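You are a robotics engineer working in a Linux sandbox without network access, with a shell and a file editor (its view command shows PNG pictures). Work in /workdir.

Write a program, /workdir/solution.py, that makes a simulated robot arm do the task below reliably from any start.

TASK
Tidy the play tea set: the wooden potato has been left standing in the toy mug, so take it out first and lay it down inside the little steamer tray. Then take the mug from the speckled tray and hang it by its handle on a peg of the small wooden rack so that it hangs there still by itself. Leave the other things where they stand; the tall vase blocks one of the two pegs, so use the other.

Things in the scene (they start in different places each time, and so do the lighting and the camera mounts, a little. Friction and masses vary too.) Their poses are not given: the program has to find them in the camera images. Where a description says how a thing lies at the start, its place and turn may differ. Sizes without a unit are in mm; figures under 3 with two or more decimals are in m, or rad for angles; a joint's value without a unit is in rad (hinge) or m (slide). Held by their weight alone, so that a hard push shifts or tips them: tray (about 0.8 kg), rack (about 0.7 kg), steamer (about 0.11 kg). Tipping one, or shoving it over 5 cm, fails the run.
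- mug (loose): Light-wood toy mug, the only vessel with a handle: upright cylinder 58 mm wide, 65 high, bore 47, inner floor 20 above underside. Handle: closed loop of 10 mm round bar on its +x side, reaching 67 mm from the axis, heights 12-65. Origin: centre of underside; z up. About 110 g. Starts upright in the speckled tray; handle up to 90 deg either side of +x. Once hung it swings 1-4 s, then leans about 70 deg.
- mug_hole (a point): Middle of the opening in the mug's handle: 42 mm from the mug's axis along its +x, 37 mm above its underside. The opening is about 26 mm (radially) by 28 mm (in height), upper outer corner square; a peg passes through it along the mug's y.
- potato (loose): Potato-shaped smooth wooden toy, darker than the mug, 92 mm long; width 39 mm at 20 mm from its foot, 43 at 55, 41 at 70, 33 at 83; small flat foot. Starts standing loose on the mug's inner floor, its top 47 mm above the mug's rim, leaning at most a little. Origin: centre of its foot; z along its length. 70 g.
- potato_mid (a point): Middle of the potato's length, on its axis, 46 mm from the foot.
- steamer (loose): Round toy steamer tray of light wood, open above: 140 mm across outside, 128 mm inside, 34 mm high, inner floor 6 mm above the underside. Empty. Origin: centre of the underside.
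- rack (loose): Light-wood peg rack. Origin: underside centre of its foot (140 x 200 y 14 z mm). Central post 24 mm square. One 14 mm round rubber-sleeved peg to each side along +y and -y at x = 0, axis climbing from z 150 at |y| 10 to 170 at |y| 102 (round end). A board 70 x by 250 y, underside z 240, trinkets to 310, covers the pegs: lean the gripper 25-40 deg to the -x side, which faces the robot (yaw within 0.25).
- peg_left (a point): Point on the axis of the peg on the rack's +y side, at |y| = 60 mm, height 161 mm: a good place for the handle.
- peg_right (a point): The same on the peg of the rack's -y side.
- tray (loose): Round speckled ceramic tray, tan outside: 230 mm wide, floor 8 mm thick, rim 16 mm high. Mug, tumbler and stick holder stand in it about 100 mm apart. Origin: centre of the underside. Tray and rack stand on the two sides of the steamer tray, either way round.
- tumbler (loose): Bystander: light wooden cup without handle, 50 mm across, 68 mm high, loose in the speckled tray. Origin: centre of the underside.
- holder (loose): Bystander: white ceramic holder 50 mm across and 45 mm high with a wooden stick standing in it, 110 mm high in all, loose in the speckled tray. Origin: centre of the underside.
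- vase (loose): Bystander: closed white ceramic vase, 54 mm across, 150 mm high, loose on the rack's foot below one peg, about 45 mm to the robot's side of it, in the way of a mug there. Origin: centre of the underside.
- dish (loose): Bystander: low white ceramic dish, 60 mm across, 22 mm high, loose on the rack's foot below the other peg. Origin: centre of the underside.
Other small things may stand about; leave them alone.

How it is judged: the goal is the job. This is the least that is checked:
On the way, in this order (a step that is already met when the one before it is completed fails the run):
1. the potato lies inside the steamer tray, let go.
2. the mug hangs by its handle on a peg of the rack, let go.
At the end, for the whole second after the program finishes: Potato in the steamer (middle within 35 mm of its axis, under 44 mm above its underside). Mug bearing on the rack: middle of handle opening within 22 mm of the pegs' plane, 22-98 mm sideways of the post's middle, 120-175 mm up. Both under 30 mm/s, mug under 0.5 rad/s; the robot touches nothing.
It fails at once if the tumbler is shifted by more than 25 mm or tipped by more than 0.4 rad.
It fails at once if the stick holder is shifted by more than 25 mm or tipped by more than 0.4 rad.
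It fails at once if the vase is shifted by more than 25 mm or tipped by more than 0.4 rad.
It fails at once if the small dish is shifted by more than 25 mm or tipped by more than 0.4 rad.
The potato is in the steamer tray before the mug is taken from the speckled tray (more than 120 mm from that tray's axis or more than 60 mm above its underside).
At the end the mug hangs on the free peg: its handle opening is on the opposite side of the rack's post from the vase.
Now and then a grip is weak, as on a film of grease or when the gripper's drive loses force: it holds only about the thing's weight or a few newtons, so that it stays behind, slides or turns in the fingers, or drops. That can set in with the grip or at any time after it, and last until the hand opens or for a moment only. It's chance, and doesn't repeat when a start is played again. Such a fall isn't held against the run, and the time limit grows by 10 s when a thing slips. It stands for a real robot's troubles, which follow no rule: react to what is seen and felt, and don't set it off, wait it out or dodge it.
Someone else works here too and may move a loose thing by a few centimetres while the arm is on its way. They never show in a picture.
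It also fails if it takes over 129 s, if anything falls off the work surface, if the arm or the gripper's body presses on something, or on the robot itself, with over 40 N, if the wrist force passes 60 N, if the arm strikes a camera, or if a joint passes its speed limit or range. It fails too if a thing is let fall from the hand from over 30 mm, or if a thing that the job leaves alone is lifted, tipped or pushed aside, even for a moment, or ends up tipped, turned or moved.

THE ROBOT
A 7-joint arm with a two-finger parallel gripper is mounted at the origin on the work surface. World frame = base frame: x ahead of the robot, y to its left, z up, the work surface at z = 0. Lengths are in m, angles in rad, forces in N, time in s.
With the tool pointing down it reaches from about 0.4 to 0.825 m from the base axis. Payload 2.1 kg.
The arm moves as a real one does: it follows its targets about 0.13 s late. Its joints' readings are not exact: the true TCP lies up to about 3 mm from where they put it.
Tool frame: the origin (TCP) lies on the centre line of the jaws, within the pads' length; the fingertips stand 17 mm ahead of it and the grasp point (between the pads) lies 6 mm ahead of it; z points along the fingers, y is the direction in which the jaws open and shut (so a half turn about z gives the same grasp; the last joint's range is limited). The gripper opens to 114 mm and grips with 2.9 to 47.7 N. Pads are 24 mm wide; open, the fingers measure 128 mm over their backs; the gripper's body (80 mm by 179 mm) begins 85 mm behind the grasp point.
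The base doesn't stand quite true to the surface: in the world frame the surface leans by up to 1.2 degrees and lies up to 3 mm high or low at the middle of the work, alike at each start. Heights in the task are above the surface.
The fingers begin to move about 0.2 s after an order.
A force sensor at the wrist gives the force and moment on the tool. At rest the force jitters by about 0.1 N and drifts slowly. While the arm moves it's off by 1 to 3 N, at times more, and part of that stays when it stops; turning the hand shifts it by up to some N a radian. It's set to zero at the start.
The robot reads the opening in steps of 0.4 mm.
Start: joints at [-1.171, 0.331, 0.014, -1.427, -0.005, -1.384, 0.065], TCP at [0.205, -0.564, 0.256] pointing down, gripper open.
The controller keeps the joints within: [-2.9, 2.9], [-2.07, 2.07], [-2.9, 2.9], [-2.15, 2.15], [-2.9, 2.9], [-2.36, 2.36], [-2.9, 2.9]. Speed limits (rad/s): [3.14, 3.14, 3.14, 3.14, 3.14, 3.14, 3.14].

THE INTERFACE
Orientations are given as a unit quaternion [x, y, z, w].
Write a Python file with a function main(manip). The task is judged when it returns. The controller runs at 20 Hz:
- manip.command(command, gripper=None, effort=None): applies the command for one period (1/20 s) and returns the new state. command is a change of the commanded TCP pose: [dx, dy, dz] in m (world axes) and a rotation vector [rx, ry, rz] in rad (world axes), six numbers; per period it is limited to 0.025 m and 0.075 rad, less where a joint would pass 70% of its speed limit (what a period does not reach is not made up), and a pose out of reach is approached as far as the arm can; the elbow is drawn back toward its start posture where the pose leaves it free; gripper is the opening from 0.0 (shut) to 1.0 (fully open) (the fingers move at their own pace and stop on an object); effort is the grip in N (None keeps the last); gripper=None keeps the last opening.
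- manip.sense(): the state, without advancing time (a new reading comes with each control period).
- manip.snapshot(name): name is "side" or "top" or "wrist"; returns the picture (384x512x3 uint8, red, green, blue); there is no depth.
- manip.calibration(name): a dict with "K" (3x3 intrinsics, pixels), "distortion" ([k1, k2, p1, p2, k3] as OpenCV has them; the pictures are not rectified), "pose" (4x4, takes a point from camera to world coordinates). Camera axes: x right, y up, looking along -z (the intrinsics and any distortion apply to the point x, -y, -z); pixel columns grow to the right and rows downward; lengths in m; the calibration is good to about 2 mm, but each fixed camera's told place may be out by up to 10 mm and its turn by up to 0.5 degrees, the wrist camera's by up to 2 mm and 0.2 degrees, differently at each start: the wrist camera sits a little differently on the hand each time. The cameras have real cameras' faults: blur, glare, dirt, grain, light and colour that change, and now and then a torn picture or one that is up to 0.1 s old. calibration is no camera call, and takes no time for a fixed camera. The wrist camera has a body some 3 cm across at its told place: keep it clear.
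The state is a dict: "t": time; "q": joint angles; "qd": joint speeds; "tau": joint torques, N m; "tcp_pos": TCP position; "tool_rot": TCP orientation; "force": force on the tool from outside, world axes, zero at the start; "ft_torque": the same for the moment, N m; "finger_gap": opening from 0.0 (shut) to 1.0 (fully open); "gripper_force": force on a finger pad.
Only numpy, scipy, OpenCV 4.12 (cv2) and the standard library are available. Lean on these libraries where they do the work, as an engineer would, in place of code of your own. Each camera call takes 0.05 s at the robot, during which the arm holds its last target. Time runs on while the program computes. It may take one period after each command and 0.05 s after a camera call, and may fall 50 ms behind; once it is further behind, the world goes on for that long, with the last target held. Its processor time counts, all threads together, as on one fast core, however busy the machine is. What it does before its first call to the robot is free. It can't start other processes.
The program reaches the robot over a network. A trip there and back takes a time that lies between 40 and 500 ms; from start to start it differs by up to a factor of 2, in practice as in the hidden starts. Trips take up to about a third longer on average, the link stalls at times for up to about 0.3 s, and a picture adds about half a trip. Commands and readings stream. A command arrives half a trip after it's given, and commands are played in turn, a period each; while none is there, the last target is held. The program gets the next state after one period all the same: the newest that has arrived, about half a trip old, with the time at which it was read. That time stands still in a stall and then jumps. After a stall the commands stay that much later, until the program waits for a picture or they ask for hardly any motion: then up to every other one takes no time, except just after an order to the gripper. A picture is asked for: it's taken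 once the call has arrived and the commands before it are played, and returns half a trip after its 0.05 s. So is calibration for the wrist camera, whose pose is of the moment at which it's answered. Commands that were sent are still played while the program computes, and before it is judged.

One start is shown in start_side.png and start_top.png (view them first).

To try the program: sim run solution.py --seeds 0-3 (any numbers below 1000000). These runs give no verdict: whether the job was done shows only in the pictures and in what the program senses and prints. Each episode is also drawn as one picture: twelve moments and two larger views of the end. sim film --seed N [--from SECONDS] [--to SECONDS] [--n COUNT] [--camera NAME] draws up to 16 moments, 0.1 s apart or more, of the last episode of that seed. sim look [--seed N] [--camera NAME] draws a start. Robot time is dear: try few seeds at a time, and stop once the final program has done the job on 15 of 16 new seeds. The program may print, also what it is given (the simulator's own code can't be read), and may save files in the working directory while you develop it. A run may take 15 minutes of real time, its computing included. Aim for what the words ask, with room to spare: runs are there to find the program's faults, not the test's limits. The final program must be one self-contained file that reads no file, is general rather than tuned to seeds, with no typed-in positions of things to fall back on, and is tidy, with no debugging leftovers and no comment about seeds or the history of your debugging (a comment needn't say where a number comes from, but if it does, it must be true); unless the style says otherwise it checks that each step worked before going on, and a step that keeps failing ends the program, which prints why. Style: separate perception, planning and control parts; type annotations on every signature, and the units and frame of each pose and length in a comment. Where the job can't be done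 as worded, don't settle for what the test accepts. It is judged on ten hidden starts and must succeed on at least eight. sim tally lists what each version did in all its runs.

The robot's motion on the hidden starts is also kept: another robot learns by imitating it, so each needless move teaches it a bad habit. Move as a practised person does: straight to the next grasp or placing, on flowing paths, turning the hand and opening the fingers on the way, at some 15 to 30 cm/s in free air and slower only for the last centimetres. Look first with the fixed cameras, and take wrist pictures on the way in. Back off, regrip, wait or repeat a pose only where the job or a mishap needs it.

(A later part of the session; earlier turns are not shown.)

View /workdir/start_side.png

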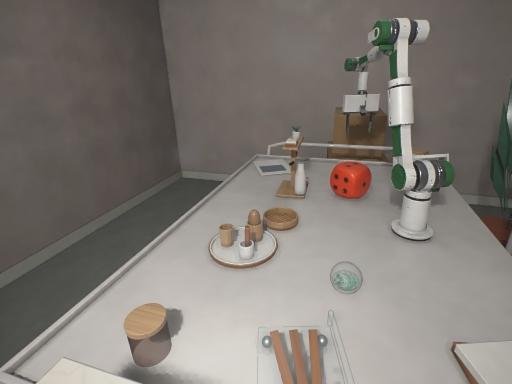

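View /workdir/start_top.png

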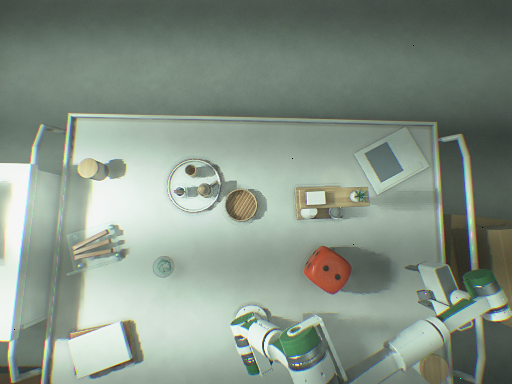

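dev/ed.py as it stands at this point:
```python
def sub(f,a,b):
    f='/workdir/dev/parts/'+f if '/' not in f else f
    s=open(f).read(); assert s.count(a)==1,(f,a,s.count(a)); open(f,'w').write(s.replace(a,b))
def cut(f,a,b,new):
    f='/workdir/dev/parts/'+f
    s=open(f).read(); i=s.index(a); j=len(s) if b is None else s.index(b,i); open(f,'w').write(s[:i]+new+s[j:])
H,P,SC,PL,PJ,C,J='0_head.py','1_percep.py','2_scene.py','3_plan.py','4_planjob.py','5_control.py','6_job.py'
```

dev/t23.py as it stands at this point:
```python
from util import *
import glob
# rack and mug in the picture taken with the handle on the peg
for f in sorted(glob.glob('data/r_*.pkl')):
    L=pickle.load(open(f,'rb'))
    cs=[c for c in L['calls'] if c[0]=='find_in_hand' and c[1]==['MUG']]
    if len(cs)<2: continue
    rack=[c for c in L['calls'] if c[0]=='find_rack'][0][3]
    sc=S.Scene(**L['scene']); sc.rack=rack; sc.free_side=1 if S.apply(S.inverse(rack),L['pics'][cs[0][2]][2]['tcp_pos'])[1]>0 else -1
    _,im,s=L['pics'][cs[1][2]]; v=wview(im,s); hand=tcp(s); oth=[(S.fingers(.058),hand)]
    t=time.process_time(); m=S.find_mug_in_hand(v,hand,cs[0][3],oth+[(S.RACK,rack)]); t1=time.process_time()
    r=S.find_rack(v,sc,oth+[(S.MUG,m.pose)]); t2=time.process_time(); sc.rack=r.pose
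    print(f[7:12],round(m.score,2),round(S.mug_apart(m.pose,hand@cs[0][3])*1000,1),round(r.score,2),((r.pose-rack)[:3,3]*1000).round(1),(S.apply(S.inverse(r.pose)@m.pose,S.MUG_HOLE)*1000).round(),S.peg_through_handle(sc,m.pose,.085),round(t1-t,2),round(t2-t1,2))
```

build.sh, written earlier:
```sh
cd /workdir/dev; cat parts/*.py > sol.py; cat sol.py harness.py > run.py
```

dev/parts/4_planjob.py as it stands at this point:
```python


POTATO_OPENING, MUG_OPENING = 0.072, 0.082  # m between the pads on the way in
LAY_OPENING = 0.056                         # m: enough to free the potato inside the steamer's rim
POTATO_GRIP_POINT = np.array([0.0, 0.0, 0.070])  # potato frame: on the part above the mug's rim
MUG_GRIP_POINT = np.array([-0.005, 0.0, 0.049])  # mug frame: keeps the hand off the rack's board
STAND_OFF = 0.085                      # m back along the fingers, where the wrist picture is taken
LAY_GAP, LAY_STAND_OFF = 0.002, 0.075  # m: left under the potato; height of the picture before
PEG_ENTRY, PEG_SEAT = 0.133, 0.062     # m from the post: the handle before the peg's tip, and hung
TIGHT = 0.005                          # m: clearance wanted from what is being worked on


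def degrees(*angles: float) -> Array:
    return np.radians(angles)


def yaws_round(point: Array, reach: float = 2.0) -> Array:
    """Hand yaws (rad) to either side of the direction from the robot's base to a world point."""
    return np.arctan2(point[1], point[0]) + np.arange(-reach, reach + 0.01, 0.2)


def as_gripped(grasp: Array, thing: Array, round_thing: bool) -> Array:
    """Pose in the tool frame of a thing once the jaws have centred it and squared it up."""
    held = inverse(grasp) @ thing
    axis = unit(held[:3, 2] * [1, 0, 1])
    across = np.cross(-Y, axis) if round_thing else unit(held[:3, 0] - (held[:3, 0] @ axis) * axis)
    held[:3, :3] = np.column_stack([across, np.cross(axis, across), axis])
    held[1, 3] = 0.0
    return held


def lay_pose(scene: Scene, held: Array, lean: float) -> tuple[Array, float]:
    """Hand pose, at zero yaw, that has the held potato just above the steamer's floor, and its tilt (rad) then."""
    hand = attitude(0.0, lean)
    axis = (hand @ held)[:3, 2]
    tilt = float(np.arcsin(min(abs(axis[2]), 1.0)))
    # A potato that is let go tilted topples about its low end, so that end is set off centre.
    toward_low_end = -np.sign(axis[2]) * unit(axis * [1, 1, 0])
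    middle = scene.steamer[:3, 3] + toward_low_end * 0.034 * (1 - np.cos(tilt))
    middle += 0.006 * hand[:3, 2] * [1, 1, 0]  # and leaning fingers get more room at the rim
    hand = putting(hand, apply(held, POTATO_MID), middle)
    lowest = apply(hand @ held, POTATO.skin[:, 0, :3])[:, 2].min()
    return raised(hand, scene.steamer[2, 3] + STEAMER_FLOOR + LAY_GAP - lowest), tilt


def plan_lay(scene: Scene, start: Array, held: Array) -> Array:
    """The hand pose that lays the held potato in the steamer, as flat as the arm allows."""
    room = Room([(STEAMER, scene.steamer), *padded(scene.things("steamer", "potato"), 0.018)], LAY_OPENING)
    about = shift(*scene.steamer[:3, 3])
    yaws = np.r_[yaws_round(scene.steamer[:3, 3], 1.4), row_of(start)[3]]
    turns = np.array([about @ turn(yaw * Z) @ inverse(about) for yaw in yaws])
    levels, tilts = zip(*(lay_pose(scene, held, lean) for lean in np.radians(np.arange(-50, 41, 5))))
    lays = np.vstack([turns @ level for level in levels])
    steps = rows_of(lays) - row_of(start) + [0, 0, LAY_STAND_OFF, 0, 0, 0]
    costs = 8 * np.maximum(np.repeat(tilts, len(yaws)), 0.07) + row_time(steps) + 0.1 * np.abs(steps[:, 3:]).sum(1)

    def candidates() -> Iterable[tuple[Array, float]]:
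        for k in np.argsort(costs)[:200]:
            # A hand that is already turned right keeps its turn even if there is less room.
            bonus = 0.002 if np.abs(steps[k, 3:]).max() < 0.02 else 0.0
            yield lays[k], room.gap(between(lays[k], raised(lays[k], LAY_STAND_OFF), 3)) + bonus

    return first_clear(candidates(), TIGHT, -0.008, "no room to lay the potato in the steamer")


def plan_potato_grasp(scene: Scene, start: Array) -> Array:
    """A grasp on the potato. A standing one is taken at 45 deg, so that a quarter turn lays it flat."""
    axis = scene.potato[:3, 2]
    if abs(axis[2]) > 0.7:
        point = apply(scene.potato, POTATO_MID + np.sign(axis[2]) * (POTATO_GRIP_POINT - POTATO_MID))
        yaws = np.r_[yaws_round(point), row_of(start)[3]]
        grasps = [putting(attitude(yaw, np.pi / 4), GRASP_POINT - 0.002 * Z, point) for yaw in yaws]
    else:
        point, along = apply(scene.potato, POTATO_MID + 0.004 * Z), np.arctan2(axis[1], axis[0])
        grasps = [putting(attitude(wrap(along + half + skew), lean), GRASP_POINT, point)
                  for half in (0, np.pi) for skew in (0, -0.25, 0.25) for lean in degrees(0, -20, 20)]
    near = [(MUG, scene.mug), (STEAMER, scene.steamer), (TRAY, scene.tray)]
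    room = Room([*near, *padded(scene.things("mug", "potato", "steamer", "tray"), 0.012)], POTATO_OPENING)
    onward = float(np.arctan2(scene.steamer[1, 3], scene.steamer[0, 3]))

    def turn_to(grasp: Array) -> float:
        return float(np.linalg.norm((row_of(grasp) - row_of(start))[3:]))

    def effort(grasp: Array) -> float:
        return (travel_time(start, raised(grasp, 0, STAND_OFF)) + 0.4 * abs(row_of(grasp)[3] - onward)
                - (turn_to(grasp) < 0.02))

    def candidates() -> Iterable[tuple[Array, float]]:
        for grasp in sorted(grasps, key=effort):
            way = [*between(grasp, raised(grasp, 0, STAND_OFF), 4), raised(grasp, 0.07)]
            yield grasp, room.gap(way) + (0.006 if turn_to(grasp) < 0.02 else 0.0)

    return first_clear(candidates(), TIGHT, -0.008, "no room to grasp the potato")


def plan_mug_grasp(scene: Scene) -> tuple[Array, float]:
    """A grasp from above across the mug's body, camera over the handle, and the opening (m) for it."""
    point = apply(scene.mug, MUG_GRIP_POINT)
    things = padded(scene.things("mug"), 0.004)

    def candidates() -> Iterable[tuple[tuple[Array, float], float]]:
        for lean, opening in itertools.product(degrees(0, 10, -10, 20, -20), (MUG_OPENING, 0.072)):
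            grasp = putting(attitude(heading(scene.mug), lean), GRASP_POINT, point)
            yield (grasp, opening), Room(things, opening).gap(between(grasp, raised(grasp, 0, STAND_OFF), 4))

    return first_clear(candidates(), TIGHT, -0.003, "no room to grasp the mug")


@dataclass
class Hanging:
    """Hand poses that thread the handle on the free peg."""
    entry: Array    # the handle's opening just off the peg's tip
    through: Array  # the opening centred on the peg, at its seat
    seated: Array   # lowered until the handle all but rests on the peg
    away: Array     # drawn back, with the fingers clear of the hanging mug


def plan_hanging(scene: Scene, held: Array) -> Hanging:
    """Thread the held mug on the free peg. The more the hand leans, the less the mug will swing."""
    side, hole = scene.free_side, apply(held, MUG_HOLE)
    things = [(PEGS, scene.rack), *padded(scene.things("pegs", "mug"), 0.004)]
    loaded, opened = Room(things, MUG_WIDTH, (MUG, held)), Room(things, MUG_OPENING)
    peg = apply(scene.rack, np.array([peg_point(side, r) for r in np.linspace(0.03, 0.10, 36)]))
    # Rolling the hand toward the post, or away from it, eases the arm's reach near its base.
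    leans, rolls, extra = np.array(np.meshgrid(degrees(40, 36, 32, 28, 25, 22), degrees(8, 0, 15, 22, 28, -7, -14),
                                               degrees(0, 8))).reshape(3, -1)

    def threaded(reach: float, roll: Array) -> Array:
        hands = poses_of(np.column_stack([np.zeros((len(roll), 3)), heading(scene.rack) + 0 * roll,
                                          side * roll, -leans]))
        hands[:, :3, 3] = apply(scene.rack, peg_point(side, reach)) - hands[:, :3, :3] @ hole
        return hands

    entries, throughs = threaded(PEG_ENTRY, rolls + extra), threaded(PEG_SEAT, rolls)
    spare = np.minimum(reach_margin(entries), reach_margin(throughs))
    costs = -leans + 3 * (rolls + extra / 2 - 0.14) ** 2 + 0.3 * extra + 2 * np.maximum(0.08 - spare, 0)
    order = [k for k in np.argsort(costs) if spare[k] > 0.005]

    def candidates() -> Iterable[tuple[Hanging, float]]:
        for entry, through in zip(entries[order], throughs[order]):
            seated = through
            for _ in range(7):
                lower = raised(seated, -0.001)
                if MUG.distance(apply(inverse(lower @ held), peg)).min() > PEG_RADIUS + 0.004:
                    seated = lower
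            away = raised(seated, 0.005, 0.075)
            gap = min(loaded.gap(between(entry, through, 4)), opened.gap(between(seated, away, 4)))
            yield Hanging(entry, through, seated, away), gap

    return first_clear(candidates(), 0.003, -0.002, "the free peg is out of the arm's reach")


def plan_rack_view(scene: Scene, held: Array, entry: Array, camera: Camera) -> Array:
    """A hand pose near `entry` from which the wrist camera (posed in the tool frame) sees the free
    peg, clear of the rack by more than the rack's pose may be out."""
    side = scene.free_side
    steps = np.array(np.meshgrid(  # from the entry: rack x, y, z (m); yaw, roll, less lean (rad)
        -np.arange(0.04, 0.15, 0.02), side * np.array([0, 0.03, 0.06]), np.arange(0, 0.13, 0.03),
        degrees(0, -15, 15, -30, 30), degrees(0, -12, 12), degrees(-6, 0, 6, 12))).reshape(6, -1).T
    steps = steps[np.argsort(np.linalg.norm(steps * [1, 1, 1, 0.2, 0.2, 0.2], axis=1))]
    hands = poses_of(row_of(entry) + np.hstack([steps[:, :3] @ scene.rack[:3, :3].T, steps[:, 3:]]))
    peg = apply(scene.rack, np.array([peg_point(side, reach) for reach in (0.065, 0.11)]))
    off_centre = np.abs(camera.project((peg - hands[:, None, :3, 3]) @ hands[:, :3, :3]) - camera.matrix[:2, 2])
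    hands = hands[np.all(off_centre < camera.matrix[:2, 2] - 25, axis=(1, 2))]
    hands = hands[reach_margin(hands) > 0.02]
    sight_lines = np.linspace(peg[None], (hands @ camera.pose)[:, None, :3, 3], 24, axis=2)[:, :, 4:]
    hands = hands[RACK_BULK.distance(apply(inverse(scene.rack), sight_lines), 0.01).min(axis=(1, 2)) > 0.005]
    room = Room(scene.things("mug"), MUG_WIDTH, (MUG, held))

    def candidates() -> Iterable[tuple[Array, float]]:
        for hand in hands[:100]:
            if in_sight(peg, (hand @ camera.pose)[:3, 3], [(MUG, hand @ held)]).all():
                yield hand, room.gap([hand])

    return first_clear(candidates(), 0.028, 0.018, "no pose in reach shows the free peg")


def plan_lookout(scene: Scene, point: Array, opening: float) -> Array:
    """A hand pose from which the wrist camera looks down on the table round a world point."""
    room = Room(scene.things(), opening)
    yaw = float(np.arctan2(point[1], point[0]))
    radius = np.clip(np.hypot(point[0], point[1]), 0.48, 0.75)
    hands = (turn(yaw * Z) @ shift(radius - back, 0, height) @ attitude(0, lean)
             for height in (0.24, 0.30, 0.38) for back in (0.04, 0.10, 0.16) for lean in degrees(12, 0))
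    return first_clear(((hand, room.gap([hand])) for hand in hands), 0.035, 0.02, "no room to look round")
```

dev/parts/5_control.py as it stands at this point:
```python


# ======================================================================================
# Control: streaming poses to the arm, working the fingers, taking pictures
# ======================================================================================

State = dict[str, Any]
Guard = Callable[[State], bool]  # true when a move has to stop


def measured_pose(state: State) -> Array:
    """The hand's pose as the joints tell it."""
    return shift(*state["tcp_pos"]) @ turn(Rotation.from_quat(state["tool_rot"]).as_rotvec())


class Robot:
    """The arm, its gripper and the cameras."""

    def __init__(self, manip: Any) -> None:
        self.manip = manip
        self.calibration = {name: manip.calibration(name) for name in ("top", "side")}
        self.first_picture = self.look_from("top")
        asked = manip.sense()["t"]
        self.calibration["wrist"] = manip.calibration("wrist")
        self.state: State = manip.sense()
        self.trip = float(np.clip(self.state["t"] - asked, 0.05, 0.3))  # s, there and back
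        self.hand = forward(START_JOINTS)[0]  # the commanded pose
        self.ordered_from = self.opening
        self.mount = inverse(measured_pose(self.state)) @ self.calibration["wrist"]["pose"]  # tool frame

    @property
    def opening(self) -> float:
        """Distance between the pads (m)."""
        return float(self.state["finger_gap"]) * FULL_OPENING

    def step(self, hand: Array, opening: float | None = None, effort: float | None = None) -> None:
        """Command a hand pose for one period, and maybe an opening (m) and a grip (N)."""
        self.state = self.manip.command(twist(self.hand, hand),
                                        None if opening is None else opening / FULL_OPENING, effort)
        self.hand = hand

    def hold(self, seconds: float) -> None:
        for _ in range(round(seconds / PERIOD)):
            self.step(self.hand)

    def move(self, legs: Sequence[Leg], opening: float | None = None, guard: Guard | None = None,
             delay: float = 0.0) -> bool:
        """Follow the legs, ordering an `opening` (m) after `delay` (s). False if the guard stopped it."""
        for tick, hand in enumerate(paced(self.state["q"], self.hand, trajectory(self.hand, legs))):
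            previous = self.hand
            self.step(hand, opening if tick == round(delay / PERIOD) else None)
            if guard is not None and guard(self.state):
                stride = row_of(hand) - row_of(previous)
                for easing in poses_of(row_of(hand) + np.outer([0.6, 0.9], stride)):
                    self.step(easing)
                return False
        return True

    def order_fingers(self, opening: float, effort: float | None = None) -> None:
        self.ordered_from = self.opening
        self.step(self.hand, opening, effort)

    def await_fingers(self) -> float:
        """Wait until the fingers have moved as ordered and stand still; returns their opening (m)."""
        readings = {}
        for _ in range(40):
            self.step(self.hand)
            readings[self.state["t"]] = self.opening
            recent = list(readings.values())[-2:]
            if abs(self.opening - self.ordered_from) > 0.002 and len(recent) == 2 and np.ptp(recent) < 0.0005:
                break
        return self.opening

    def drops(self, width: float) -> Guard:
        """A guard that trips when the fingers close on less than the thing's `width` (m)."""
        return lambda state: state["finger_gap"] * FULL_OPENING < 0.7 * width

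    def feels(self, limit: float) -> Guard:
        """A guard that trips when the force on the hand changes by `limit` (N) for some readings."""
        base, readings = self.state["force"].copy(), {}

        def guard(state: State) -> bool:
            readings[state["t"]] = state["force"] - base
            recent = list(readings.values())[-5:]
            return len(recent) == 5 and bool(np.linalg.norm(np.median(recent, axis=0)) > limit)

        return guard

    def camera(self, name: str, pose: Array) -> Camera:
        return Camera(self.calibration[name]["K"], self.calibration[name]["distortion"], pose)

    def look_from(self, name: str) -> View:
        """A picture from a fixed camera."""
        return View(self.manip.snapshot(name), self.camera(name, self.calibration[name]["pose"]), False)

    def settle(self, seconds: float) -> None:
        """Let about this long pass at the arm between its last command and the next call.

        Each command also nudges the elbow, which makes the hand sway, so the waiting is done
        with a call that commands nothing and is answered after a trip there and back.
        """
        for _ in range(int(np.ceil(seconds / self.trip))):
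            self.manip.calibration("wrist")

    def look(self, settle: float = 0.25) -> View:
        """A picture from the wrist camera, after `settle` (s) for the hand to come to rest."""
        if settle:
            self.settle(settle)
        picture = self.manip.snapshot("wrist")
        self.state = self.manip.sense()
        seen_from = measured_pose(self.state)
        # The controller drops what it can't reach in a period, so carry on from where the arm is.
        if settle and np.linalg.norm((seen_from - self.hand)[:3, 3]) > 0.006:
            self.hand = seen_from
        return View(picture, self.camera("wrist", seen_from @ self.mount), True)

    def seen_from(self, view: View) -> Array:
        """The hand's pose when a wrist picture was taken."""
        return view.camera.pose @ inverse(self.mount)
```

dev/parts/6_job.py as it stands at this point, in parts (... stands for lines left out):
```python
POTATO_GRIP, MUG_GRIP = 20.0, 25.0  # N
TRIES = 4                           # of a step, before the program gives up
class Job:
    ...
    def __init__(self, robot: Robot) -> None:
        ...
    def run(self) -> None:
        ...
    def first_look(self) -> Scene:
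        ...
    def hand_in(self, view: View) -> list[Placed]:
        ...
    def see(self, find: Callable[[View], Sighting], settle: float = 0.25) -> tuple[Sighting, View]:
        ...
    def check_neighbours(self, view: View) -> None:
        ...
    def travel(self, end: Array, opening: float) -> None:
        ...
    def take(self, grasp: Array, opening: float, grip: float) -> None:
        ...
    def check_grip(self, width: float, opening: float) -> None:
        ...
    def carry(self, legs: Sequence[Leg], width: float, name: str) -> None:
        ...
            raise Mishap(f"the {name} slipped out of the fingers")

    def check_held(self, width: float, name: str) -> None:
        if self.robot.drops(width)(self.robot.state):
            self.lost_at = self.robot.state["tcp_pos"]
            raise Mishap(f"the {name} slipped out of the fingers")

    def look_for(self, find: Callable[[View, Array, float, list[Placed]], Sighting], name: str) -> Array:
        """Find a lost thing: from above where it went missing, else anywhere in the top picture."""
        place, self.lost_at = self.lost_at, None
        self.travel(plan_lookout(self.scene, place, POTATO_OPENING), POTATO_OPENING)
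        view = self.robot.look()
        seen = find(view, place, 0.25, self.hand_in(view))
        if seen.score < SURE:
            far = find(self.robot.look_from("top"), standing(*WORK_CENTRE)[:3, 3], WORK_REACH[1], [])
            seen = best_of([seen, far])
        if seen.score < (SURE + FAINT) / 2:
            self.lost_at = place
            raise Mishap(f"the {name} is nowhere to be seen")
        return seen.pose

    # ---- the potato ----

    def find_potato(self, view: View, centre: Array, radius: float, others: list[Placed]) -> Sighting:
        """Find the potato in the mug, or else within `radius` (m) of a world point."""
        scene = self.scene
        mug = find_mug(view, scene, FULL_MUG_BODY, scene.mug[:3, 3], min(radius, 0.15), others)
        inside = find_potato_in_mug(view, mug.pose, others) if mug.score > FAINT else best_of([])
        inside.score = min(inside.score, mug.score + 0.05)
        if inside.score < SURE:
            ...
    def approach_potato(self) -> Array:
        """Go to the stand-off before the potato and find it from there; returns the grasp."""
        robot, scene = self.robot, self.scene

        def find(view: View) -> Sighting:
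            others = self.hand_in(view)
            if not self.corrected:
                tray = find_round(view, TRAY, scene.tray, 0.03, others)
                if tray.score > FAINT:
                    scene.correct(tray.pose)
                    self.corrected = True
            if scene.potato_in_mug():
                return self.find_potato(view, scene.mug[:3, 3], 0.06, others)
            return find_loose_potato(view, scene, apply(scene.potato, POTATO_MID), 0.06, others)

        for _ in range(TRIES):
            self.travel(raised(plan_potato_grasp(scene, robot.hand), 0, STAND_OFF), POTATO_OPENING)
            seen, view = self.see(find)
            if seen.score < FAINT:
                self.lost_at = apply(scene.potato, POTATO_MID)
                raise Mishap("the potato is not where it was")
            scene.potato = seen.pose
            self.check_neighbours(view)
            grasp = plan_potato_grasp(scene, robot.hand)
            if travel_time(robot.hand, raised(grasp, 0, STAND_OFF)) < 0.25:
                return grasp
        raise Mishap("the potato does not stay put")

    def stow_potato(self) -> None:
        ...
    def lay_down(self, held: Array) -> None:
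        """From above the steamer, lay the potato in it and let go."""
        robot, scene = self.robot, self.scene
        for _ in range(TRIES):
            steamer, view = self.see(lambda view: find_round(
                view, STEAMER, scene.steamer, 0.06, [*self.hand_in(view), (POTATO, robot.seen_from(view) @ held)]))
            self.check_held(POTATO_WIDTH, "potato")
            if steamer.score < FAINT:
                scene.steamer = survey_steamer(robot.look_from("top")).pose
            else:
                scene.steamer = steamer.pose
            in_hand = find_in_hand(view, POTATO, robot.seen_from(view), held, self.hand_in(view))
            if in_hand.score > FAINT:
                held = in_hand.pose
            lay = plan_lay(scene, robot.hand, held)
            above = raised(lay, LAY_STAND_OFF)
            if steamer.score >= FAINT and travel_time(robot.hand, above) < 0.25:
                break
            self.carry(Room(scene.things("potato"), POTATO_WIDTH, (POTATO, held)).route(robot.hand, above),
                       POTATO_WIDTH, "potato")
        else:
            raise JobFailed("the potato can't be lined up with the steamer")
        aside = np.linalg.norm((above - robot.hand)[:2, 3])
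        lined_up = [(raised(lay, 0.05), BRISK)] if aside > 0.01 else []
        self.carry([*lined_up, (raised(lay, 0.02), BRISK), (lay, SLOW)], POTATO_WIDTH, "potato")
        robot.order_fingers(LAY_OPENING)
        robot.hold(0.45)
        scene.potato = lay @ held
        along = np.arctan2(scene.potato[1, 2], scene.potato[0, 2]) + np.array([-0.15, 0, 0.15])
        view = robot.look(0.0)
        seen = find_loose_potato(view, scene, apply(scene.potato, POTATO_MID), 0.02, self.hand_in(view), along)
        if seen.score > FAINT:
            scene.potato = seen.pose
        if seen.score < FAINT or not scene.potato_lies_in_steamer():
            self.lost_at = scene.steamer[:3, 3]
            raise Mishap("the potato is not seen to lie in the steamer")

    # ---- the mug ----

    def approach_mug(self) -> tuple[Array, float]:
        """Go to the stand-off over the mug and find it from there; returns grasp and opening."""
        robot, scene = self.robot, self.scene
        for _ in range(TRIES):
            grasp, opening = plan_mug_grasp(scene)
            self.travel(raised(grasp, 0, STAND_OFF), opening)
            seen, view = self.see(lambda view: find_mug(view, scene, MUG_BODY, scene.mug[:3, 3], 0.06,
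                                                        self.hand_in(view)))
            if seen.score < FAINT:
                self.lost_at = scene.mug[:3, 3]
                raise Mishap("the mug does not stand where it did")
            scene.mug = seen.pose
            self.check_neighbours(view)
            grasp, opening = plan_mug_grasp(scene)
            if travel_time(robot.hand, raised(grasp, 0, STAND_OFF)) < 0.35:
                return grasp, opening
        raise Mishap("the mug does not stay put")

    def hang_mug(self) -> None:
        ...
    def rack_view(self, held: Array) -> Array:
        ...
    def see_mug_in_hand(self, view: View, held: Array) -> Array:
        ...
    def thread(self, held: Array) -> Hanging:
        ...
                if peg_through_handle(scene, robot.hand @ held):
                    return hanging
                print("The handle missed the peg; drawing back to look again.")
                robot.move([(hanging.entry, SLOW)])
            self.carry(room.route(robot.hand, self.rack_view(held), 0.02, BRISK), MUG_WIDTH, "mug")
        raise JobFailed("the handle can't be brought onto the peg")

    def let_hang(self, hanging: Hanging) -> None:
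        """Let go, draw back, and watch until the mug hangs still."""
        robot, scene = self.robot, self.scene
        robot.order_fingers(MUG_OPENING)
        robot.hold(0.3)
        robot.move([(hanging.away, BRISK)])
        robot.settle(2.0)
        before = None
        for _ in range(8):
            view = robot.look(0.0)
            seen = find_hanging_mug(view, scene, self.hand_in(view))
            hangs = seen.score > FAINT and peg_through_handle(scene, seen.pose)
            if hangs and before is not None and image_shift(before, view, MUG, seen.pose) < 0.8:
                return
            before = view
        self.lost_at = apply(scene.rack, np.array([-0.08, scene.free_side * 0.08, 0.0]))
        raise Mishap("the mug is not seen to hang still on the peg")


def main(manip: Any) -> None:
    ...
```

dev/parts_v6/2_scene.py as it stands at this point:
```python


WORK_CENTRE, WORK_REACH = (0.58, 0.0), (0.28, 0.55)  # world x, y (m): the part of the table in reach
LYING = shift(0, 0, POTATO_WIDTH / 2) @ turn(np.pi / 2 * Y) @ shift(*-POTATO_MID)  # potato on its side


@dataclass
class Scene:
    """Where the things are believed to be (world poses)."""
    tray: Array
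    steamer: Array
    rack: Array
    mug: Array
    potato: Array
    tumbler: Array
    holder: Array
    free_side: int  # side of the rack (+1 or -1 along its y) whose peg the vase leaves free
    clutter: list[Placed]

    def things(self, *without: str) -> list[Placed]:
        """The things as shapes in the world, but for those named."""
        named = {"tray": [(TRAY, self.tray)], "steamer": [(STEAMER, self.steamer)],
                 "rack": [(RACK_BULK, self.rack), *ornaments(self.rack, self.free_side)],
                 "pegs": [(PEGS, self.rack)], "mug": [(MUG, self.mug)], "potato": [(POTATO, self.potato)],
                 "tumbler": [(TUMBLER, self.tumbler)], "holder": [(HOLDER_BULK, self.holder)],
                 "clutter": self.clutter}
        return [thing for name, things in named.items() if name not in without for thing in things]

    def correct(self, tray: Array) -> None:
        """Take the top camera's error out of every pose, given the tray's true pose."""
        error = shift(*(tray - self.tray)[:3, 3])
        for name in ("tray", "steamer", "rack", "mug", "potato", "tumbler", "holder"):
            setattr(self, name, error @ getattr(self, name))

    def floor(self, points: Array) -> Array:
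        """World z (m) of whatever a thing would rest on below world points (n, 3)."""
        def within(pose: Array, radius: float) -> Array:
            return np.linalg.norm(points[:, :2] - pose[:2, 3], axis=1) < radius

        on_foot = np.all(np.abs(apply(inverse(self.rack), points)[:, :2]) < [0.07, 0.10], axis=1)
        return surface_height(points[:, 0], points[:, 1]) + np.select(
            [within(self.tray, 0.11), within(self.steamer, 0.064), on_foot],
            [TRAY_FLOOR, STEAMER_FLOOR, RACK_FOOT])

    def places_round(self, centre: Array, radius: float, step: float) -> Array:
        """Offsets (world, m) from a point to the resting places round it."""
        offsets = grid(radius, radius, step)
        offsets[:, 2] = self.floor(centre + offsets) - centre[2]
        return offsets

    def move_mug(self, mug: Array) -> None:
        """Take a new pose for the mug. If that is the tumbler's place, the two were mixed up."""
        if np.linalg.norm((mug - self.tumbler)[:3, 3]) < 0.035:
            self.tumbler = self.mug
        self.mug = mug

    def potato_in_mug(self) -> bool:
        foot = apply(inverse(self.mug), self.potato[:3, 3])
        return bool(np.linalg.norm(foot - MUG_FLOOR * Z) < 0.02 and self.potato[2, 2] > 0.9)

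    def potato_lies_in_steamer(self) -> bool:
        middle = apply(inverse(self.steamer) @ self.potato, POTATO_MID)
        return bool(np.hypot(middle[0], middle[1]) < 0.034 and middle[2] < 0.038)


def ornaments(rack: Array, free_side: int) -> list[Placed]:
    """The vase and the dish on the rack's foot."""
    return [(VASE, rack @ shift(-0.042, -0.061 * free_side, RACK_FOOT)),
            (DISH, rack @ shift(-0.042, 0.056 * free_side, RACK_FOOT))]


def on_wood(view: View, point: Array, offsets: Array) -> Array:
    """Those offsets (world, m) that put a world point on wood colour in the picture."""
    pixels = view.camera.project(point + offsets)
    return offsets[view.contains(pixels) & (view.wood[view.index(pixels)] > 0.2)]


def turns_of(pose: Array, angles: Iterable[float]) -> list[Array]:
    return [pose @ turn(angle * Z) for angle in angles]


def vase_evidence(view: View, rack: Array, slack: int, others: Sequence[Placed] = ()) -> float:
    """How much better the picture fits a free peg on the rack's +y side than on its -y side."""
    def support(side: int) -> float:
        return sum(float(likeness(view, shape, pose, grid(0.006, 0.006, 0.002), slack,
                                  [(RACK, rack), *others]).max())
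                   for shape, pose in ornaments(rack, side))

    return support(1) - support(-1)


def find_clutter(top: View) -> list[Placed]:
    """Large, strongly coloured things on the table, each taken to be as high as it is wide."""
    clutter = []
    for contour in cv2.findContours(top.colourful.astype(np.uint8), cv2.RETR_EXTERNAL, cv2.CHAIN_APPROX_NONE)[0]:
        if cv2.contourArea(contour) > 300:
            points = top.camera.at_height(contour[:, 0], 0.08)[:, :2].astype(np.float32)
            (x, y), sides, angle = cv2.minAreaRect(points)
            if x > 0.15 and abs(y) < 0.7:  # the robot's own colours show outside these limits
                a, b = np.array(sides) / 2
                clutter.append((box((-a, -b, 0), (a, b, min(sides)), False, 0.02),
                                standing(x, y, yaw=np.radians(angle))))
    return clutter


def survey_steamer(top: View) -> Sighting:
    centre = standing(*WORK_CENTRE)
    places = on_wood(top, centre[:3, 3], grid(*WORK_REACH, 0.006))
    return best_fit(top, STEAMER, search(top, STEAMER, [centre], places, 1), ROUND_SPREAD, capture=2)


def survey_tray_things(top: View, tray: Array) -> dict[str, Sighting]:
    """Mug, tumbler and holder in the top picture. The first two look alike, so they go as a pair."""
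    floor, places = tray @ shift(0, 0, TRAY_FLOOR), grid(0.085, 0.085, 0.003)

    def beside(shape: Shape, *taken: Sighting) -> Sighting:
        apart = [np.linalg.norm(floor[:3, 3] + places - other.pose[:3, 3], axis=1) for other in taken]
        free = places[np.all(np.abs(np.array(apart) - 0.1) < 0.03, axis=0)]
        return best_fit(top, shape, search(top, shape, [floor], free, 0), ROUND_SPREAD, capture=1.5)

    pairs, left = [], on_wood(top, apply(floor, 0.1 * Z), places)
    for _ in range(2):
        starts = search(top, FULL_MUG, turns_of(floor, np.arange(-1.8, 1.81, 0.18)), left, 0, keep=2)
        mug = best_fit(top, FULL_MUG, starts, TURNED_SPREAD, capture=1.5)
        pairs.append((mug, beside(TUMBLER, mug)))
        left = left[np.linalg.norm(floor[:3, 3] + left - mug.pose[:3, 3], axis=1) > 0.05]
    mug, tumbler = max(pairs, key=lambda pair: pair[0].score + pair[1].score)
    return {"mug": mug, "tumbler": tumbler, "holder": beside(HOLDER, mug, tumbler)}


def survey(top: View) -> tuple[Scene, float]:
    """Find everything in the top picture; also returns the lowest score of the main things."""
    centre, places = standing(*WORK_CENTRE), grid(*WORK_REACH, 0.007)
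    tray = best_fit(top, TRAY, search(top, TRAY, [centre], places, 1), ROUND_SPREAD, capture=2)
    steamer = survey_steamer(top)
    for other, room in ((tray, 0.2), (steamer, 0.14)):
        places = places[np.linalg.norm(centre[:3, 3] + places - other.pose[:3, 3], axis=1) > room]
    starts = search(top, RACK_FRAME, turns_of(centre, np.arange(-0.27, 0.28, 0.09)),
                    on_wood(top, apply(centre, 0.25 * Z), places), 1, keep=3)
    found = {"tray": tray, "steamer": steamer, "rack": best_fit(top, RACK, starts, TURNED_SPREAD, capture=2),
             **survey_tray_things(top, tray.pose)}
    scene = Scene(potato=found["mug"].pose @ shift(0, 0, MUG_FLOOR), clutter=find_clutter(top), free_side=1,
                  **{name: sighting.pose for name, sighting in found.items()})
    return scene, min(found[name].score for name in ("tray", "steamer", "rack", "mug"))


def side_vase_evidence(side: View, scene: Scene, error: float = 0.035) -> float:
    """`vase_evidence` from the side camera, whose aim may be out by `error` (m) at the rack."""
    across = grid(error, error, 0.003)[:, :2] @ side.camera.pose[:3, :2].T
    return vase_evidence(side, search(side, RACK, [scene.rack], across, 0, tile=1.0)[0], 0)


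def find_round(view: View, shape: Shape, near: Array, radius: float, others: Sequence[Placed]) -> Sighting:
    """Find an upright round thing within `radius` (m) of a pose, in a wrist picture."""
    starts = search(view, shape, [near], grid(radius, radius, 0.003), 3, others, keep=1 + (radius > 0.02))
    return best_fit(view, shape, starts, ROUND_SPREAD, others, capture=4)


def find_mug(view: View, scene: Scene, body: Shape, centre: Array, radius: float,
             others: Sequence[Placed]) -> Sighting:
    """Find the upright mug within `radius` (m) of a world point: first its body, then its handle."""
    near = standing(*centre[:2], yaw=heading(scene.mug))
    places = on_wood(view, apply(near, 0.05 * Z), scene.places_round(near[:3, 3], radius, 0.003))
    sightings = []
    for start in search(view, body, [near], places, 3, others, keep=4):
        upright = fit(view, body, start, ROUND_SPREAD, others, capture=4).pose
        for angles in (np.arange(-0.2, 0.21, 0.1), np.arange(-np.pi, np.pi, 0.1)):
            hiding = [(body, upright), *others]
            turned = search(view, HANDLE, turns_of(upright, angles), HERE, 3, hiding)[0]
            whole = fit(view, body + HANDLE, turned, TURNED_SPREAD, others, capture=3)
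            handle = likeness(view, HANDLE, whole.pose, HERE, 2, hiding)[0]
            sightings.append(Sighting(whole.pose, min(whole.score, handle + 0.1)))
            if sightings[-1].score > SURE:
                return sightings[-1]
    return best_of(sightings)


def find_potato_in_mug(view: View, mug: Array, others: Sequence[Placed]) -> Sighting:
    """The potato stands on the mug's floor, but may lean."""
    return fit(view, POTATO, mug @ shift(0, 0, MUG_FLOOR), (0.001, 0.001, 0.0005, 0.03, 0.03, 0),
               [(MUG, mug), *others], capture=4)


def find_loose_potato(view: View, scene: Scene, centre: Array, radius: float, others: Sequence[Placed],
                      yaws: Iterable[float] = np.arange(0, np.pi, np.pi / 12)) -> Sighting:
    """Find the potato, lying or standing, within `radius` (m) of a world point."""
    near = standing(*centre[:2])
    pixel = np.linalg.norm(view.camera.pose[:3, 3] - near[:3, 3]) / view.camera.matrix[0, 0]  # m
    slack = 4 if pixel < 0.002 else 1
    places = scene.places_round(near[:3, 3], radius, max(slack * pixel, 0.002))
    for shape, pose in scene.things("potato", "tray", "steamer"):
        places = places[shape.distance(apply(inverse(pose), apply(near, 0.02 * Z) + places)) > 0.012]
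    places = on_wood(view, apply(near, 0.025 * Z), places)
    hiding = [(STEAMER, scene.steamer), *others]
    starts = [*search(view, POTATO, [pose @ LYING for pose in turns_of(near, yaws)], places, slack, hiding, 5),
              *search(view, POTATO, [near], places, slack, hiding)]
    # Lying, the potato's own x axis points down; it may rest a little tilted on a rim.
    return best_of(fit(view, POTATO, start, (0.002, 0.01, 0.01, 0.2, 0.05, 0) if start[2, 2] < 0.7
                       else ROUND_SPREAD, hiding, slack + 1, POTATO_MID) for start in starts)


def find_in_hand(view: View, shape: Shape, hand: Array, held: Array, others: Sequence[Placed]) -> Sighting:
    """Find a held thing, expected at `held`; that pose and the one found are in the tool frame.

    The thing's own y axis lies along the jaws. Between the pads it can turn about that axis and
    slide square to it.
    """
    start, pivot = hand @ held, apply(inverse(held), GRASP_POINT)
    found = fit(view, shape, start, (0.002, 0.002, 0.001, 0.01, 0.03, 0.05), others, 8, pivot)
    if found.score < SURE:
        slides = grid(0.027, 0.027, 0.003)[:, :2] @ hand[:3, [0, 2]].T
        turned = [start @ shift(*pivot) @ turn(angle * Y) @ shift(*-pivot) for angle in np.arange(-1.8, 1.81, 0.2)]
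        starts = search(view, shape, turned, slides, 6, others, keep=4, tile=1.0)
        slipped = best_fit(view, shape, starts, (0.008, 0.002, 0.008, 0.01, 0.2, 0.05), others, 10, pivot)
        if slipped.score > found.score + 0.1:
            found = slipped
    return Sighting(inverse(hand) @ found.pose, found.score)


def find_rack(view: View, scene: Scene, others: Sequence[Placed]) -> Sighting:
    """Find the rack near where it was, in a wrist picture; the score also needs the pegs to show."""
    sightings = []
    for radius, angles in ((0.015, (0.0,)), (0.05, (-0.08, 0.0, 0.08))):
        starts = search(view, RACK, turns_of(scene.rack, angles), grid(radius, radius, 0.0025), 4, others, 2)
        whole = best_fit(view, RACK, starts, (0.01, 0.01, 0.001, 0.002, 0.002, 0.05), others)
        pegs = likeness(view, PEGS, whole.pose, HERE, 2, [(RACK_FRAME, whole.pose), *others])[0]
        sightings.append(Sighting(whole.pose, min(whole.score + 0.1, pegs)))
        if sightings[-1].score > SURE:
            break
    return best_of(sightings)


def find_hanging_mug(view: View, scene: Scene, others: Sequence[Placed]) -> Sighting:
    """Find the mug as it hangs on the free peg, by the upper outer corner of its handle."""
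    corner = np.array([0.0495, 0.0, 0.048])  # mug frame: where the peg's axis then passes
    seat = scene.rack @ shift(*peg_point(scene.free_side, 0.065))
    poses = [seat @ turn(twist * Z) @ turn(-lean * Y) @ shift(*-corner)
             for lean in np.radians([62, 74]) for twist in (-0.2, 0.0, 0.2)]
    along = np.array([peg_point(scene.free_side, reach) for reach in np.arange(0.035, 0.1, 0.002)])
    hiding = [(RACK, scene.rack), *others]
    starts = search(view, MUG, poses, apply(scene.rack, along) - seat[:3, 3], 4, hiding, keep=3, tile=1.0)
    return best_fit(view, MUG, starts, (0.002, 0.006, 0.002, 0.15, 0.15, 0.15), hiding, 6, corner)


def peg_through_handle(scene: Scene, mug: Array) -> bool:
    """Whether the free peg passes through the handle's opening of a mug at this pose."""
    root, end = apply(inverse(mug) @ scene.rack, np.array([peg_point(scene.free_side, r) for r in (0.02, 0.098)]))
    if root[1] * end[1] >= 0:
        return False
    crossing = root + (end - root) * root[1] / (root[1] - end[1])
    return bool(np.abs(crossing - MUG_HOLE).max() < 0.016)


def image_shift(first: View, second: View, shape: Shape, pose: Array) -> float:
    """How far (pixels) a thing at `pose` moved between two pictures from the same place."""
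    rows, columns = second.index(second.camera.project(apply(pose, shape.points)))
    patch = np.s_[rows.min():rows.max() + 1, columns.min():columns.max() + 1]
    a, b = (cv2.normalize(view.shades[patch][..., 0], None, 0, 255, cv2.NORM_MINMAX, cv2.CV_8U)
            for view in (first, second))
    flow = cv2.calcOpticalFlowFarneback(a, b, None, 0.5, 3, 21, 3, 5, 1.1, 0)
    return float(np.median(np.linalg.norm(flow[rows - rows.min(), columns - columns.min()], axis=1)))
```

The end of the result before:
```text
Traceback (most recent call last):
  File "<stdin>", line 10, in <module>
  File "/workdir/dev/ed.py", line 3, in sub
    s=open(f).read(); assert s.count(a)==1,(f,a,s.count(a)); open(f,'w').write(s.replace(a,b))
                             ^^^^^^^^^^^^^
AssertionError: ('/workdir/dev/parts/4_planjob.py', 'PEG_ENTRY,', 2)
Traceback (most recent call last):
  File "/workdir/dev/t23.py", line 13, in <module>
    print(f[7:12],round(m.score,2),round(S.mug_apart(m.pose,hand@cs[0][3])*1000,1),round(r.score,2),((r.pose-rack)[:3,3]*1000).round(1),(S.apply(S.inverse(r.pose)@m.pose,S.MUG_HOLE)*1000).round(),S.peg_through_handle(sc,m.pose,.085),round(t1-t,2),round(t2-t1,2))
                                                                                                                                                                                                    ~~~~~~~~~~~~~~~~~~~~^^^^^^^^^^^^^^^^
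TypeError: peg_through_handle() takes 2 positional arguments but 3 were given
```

```bash
cd /workdir/dev; python3 - <<'E'
from ed import *
sub(PJ,'''PEG_ENTRY, PEG_SEAT''','''SET_GAP = 0.007                        # m left under a mug that is put down after a slip
PEG_ENTRY, PEG_SEAT''')
sub(PJ,'''def plan_mug_grasp(scene: Scene) -> tuple[Array, float]:
    """A grasp from above across the mug's body, camera over the handle, and the opening (m) for it."""
''','''def plan_fallen_mug_grasp(scene: Scene, start: Array) -> tuple[Array, float]:
    """A grasp across a lying mug, slanting in from its rim's side so that it can be stood up, and
    the opening (m) for it. The jaws are rolled a little to keep one finger above the handle."""
    along = float(np.arctan2(-scene.mug[1, 2], -scene.mug[0, 2]))  # from rim to underside
    handle_side = np.sign(scene.mug[:3, 0] @ turn(along * Z)[:3, 1])
    point, opening = apply(scene.mug, 0.040 * Z) + 0.003 * Z, 0.074
    room = Room([(MUG, scene.mug), *padded(scene.things("mug"), 0.004)], opening)
    grasps = [putting(attitude(wrap(along + (flip < 0) * np.pi), flip * lean, flip * handle_side * roll),
                      GRASP_POINT, point)
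              for flip in (1, -1) for lean in degrees(45, 37, 30, 22, 53) for roll in degrees(10, 16, 4)]

    def effort(grasp: Array) -> float:
        return abs(abs(row_of(grasp)[5]) - np.pi / 4) + 0.2 * travel_time(start, raised(grasp, 0, STAND_OFF))

    return first_clear((((grasp, opening), room.gap(between(grasp, raised(grasp, 0, STAND_OFF), 4)))
                        for grasp in sorted(grasps, key=effort)), 0.004, -0.002, "no room to grasp the fallen mug")


def plan_set_down(scene: Scene, start: Array, held: Array, places: Array) -> Array:
    """The hand pose that stands the held mug on one of some world points, fit to be grasped anew."""
    radii = np.linalg.norm(places[:, :2], axis=1)
    mugs = np.array([standing(*place[:2], SET_GAP, yaw) for place in places[(radii > 0.44) & (radii < 0.76)]
                     for yaw in yaws_round(place, 1.6)]).reshape(-1, 4, 4)
    hands = mugs @ inverse(held)
    hands = hands[np.minimum(reach_margin(hands), reach_margin(shift(0, 0, STAND_OFF) @ hands)) > 0.05]
    steps = rows_of(hands) - row_of(start)
    room = Room(padded(scene.things("mug"), 0.035), MUG_OPENING, (MUG, held))
    return first_clear(((hand, room.gap([hand, raised(hand, 0.06), raised(hand, 0, STAND_OFF)]))
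                        for hand in hands[np.argsort(row_time(steps) + 0.2 * np.abs(steps[:, 3]))[:400]]),
                       TIGHT, -0.015, "no room to put the mug down")


def plan_mug_grasp(scene: Scene, start: Array) -> tuple[Array, float]:
    """A grasp from above across the mug's body, camera over the handle, and the opening (m) for it."""
    if not scene.mug_stands():
        return plan_fallen_mug_grasp(scene, start)
''')
sub(PJ,'''def plan_lay(scene: Scene, start: Array, held: Array) -> Array:
    """The hand pose that lays the held potato in the steamer, as flat as the arm allows."""''','''def plan_lay(scene: Scene, start: Array, held: Array, level: bool = True) -> Array:
    """The hand pose that puts the held potato in the steamer: as `level` as the arm allows,
    or else with the least turn of the hand."""''')
sub(PJ,'''    costs = 8 * np.maximum(np.repeat(tilts, len(yaws)), 0.07) + row_time(steps) + 0.1 * np.abs(steps[:, 3:]).sum(1)
''','''    costs = (8 * level * np.maximum(np.repeat(tilts, len(yaws)), 0.07)
             + row_time(steps) + 0.1 * np.abs(steps[:, 3:]).sum(axis=1))
''')
sub(C,'''    def feels(self, limit: float) -> Guard:
        """A guard that trips when the force on the hand changes by `limit` (N) for some readings."""
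        base, readings = self.state["force"].copy(), {}

        def guard(state: State) -> bool:
            readings[state["t"]] = state["force"] - base
            recent = list(readings.values())[-5:]
            return len(recent) == 5 and bool(np.linalg.norm(np.median(recent, axis=0)) > limit)
''','''    def feels(self, direction: Array) -> Guard:
        """A guard that trips on a touch: a steady push on the hand, soonest along a world `direction`,
        or a change in the fingers' opening."""
        base, opening, readings = self.state["force"].copy(), self.opening, {}

        def guard(state: State) -> bool:
            readings[state["t"]] = state["force"] - base
            push = np.median([np.zeros(3)] * max(5 - len(readings), 0) + list(readings.values())[-5:], axis=0)
            return bool(push @ direction > 2.0 or np.linalg.norm(push) > 3.5 or abs(self.opening - opening) > 0.001)
''')
cut(J,"    def look_for(","    # ---- the potato",'''    def look_for(self, find: Callable[[View, Array, float, list[Placed]], Sighting], name: str) -> Array:
        """Find a lost thing: from above where it went missing, else anywhere in the top picture.
        The arm hides part of that picture, so it looks from one side and the other if need be."""
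        place, self.lost_at = self.lost_at, None
        inward = -np.sign(place[1])
        for swing in (0.0, 0.45 * inward, -0.4 * inward):
            over = apply(turn(swing * Z), place)
            self.travel(plan_lookout(self.scene, over, POTATO_OPENING), POTATO_OPENING)
            view = self.robot.look()
            seen = find(view, over, 0.25, self.hand_in(view))
            if seen.score < SURE:
                far = find(self.robot.look_from("top"), standing(*WORK_CENTRE)[:3, 3], WORK_REACH[1], [])
                seen = best_of([seen, far])
            if seen.score > (SURE + FAINT) / 2:
                return seen.pose
        raise JobFailed(f"the {name} is nowhere to be seen")

''')
sub(J,'''        for _ in range(TRIES):
            steamer, view = self.see(''','''        turns = 0  # of the potato in the fingers; one that keeps turning is put in as it hangs
        for _ in range(TRIES):
            steamer, view = self.see(''')
sub(J,'''            in_hand = find_in_hand(view, POTATO, robot.seen_from(view), held, self.hand_in(view))
            if in_hand.score > FAINT:
                held = in_hand.pose
            lay = plan_lay(scene, robot.hand, held)
''','''            in_hand = find_potato_in_hand(view, robot.seen_from(view), held, self.hand_in(view))
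            if in_hand.score > FAINT:
                before, held = held, inverse(robot.seen_from(view)) @ in_hand.pose
                turns += before[:3, 2] @ held[:3, 2] < np.cos(0.25)
            lay = plan_lay(scene, robot.hand, held, turns < 2)
''')
cut(J,"    def approach_mug(","    def let_hang",'''    def grasp_mug(self) -> tuple[Array, float]:
        """Find the mug from the stand-off, and order the fingers shut on it.
        Returns its pose in the tool frame and the opening (m) with which it was taken."""
        robot, scene = self.robot, self.scene
        for _ in range(TRIES):
            grasp, opening = plan_mug_grasp(scene, robot.hand)
            self.travel(raised(grasp, 0, STAND_OFF), opening)
            seen, view = self.see(lambda view: find_loose_mug(view, scene, scene.mug[:3, 3], 0.06,
                                                              self.hand_in(view)))
            if seen.score < FAINT:
                self.lost_at = scene.mug[:3, 3]
                raise Mishap("the mug is not where it was")
            scene.mug = seen.pose
            self.check_neighbours(view)
            grasp, opening = plan_mug_grasp(scene, robot.hand)
            if travel_time(robot.hand, raised(grasp, 0, STAND_OFF)) < 0.35:
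                self.take(grasp, opening, MUG_GRIP)
                return as_gripped(grasp, scene.mug, False), opening
        raise Mishap("the mug does not stay put")

    def set_down(self, held: Array) -> None:
        """Stand the held mug on a bare part of the table, let go and draw back."""
        robot, scene = self.robot, self.scene
        place = plan_set_down(scene, robot.hand, held, find_bare_places(robot.first_picture))
        room, above = Room(scene.things("mug"), MUG_WIDTH, (MUG, held)), raised(place, 0.05)
        legs = room.lift_and_route(robot.hand, 0.04, above) if robot.hand[2, 3] < 0.08 else room.route(robot.hand, above)
        self.carry([*legs, (raised(place, 0.015), BRISK), (place, SLOW)], MUG_WIDTH, "mug")
        robot.order_fingers(MUG_OPENING)
        robot.hold(0.4)
        robot.move([(raised(place, 0, 0.06), BRISK)])
        scene.mug = raised(place @ held, -SET_GAP)

    def hang_mug(self) -> None:
        robot, scene = self.robot, self.scene
        if self.lost_at is not None:
            scene.mug = self.look_for(lambda view, *where: find_loose_mug(view, scene, *where), "mug")
        held, opening = self.grasp_mug()
        if not scene.mug_stands():
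            self.check_grip(MUG_WIDTH, opening)
            self.set_down(held)
            raise Mishap("the mug had fallen over and was stood up")
        room = Room(scene.things("mug"), MUG_WIDTH, (MUG, held))
        legs = room.lift_and_route(robot.hand, 0.035, self.rack_view(held))
        self.check_grip(MUG_WIDTH, opening)
        self.carry(legs, MUG_WIDTH, "mug")
        self.let_hang(self.thread(held))

    def rack_view(self, held: Array) -> Array:
        entry = plan_hanging(self.scene, held).entry
        return plan_rack_view(self.scene, held, entry, self.robot.camera("wrist", self.robot.mount))

    def find_held_mug(self, view: View, held: Array) -> Sighting:
        return find_mug_in_hand(view, self.robot.seen_from(view), held,
                                [*self.hand_in(view), (RACK, self.scene.rack)])

    def check_mug_sits(self, gripped: Array) -> tuple[Array, View]:
        """The mug's pose in the tool frame, from a new picture. If it has slipped from where it
        was `gripped`, the grip is not to be trusted, so it is put down for a fresh one."""
        seen, view = self.see(lambda view: self.find_held_mug(view, gripped), 0.4)
        self.check_held(MUG_WIDTH, "mug")
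        held = inverse(self.robot.seen_from(view)) @ seen.pose
        if mug_apart(gripped, held) > 0.009 or gripped[:3, 0] @ held[:3, 0] < np.cos(0.2):
            self.set_down(held)
            raise Mishap("the mug slipped in the fingers and was put down")
        return held, view

    def thread(self, gripped: Array) -> Hanging:
        """From the pose that shows the free peg, slide the handle onto it."""
        robot, scene = self.robot, self.scene
        for _ in range(TRIES):
            held, view = self.check_mug_sits(gripped)
            located = self.locate_peg(view, held)
            room = Room(scene.things("mug"), MUG_WIDTH, (MUG, held))
            if located:
                hanging, outward = plan_hanging(scene, held), scene.free_side * scene.rack[:3, 1]
                legs = [*room.route(robot.hand, hanging.entry, 0.015, BRISK),
                        (hanging.through, SLOW), (hanging.seated, SLOW)]
                arrived = robot.move(legs, guard=robot.feels(outward))
                if self.handle_is_on(robot.look(0.0 if arrived else 0.25), held):
                    return hanging
                print("The handle is not on the peg; drawing back to look again.")
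                if (hanging.entry - robot.hand)[:3, 3] @ outward > 0:
                    robot.move([(hanging.entry, SLOW)])
            self.carry(room.route(robot.hand, self.rack_view(held), 0.02, BRISK), MUG_WIDTH, "mug")
        raise JobFailed("the handle can't be brought onto the peg")

    def locate_peg(self, view: View, held: Array) -> bool:
        """Take the rack's pose from a wrist picture; False if another look is needed."""
        scene = self.scene
        others = [*self.hand_in(view), (MUG, self.robot.seen_from(view) @ held)]
        rack = find_rack(view, scene, others)
        if rack.score < FAINT:
            return False
        scene.rack = rack.pose
        if vase_evidence(view, scene.rack, 2, others) * scene.free_side < -0.1:
            print("The vase blocks this peg after all; going to the other.")
            scene.free_side = -scene.free_side
            return False
        return True

    def handle_is_on(self, view: View, held: Array) -> bool:
        """Whether a picture shows the peg well through the handle, or the mug is gone from the fingers."""
        robot, scene = self.robot, self.scene
        if robot.drops(MUG_WIDTH)(robot.state):
            return True  # the look at the hanging mug will tell where it went
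        seen = self.find_held_mug(view, held)
        mug = seen.pose if seen.score > FAINT else robot.seen_from(view) @ held
        rack = find_rack(view, scene, [*self.hand_in(view), (MUG, mug)])
        if rack.score > FAINT:
            scene.rack = rack.pose
        return peg_through_handle(scene, mug, 0.085)

''')
sub(SC,'''def peg_through_handle(scene: Scene, mug: Array) -> bool:
    """Whether the free peg passes through the handle's opening of a mug at this pose."""
    root, end = apply(inverse(mug) @ scene.rack, np.array([peg_point(scene.free_side, r) for r in (0.02, 0.098)]))''','''def peg_through_handle(scene: Scene, mug: Array, reach: float = 0.098) -> bool:
    """Whether the free peg passes through the handle of a mug at this pose, within `reach` (m) of the post."""
    root, end = apply(inverse(mug) @ scene.rack, np.array([peg_point(scene.free_side, r) for r in (0.02, reach)]))''')
E
sh build.sh; python3 t23.py
```

```text
07209 0.63 2.1 0.0 [ 0.4 -6.4 -0.2] [ -2. -56. 153.] True 0.08 0.26
26477 0.61 2.5 0.0 [-0.1 -4.6 -0. ] [  1. -57. 152.] True 0.07 0.25
27022 0.58 0.5 0.58 [ 1.3 -1.5  0.3] [ -1. -60. 155.] True 0.07 0.09
35541 0.55 0.5 0.65 [-0.1  3.1 -0.1] [  1.  59. 158.] True 0.07 0.09
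36050 0.6 1.2 0.0 [-1.3 -7.6 -0.1] [  2.  70. 155.] True 0.06 0.24
39295 0.68 1.5 0.0 [  0.6 -11.1  -0.2] [ -2. -52. 156.] True 0.07 0.25
41073 0.53 0.5 0.64 [-1.5  1.5 -1.8] [  0.  64. 160.] True 0.07 0.09
60491 0.53 15.1 0.66 [-3.3 34.1 -1.2] [ -5. -94. 171.] False 0.66 0.35
75347 0.62 0.7 0.0 [-0.7  1.  -0.8] [  0.  60. 157.] True 0.08 0.28
99075 0.61 0.6 0.72 [ 0.2 -0.8  0. ] [ -1. -62. 156.] True 0.07 0.09
```

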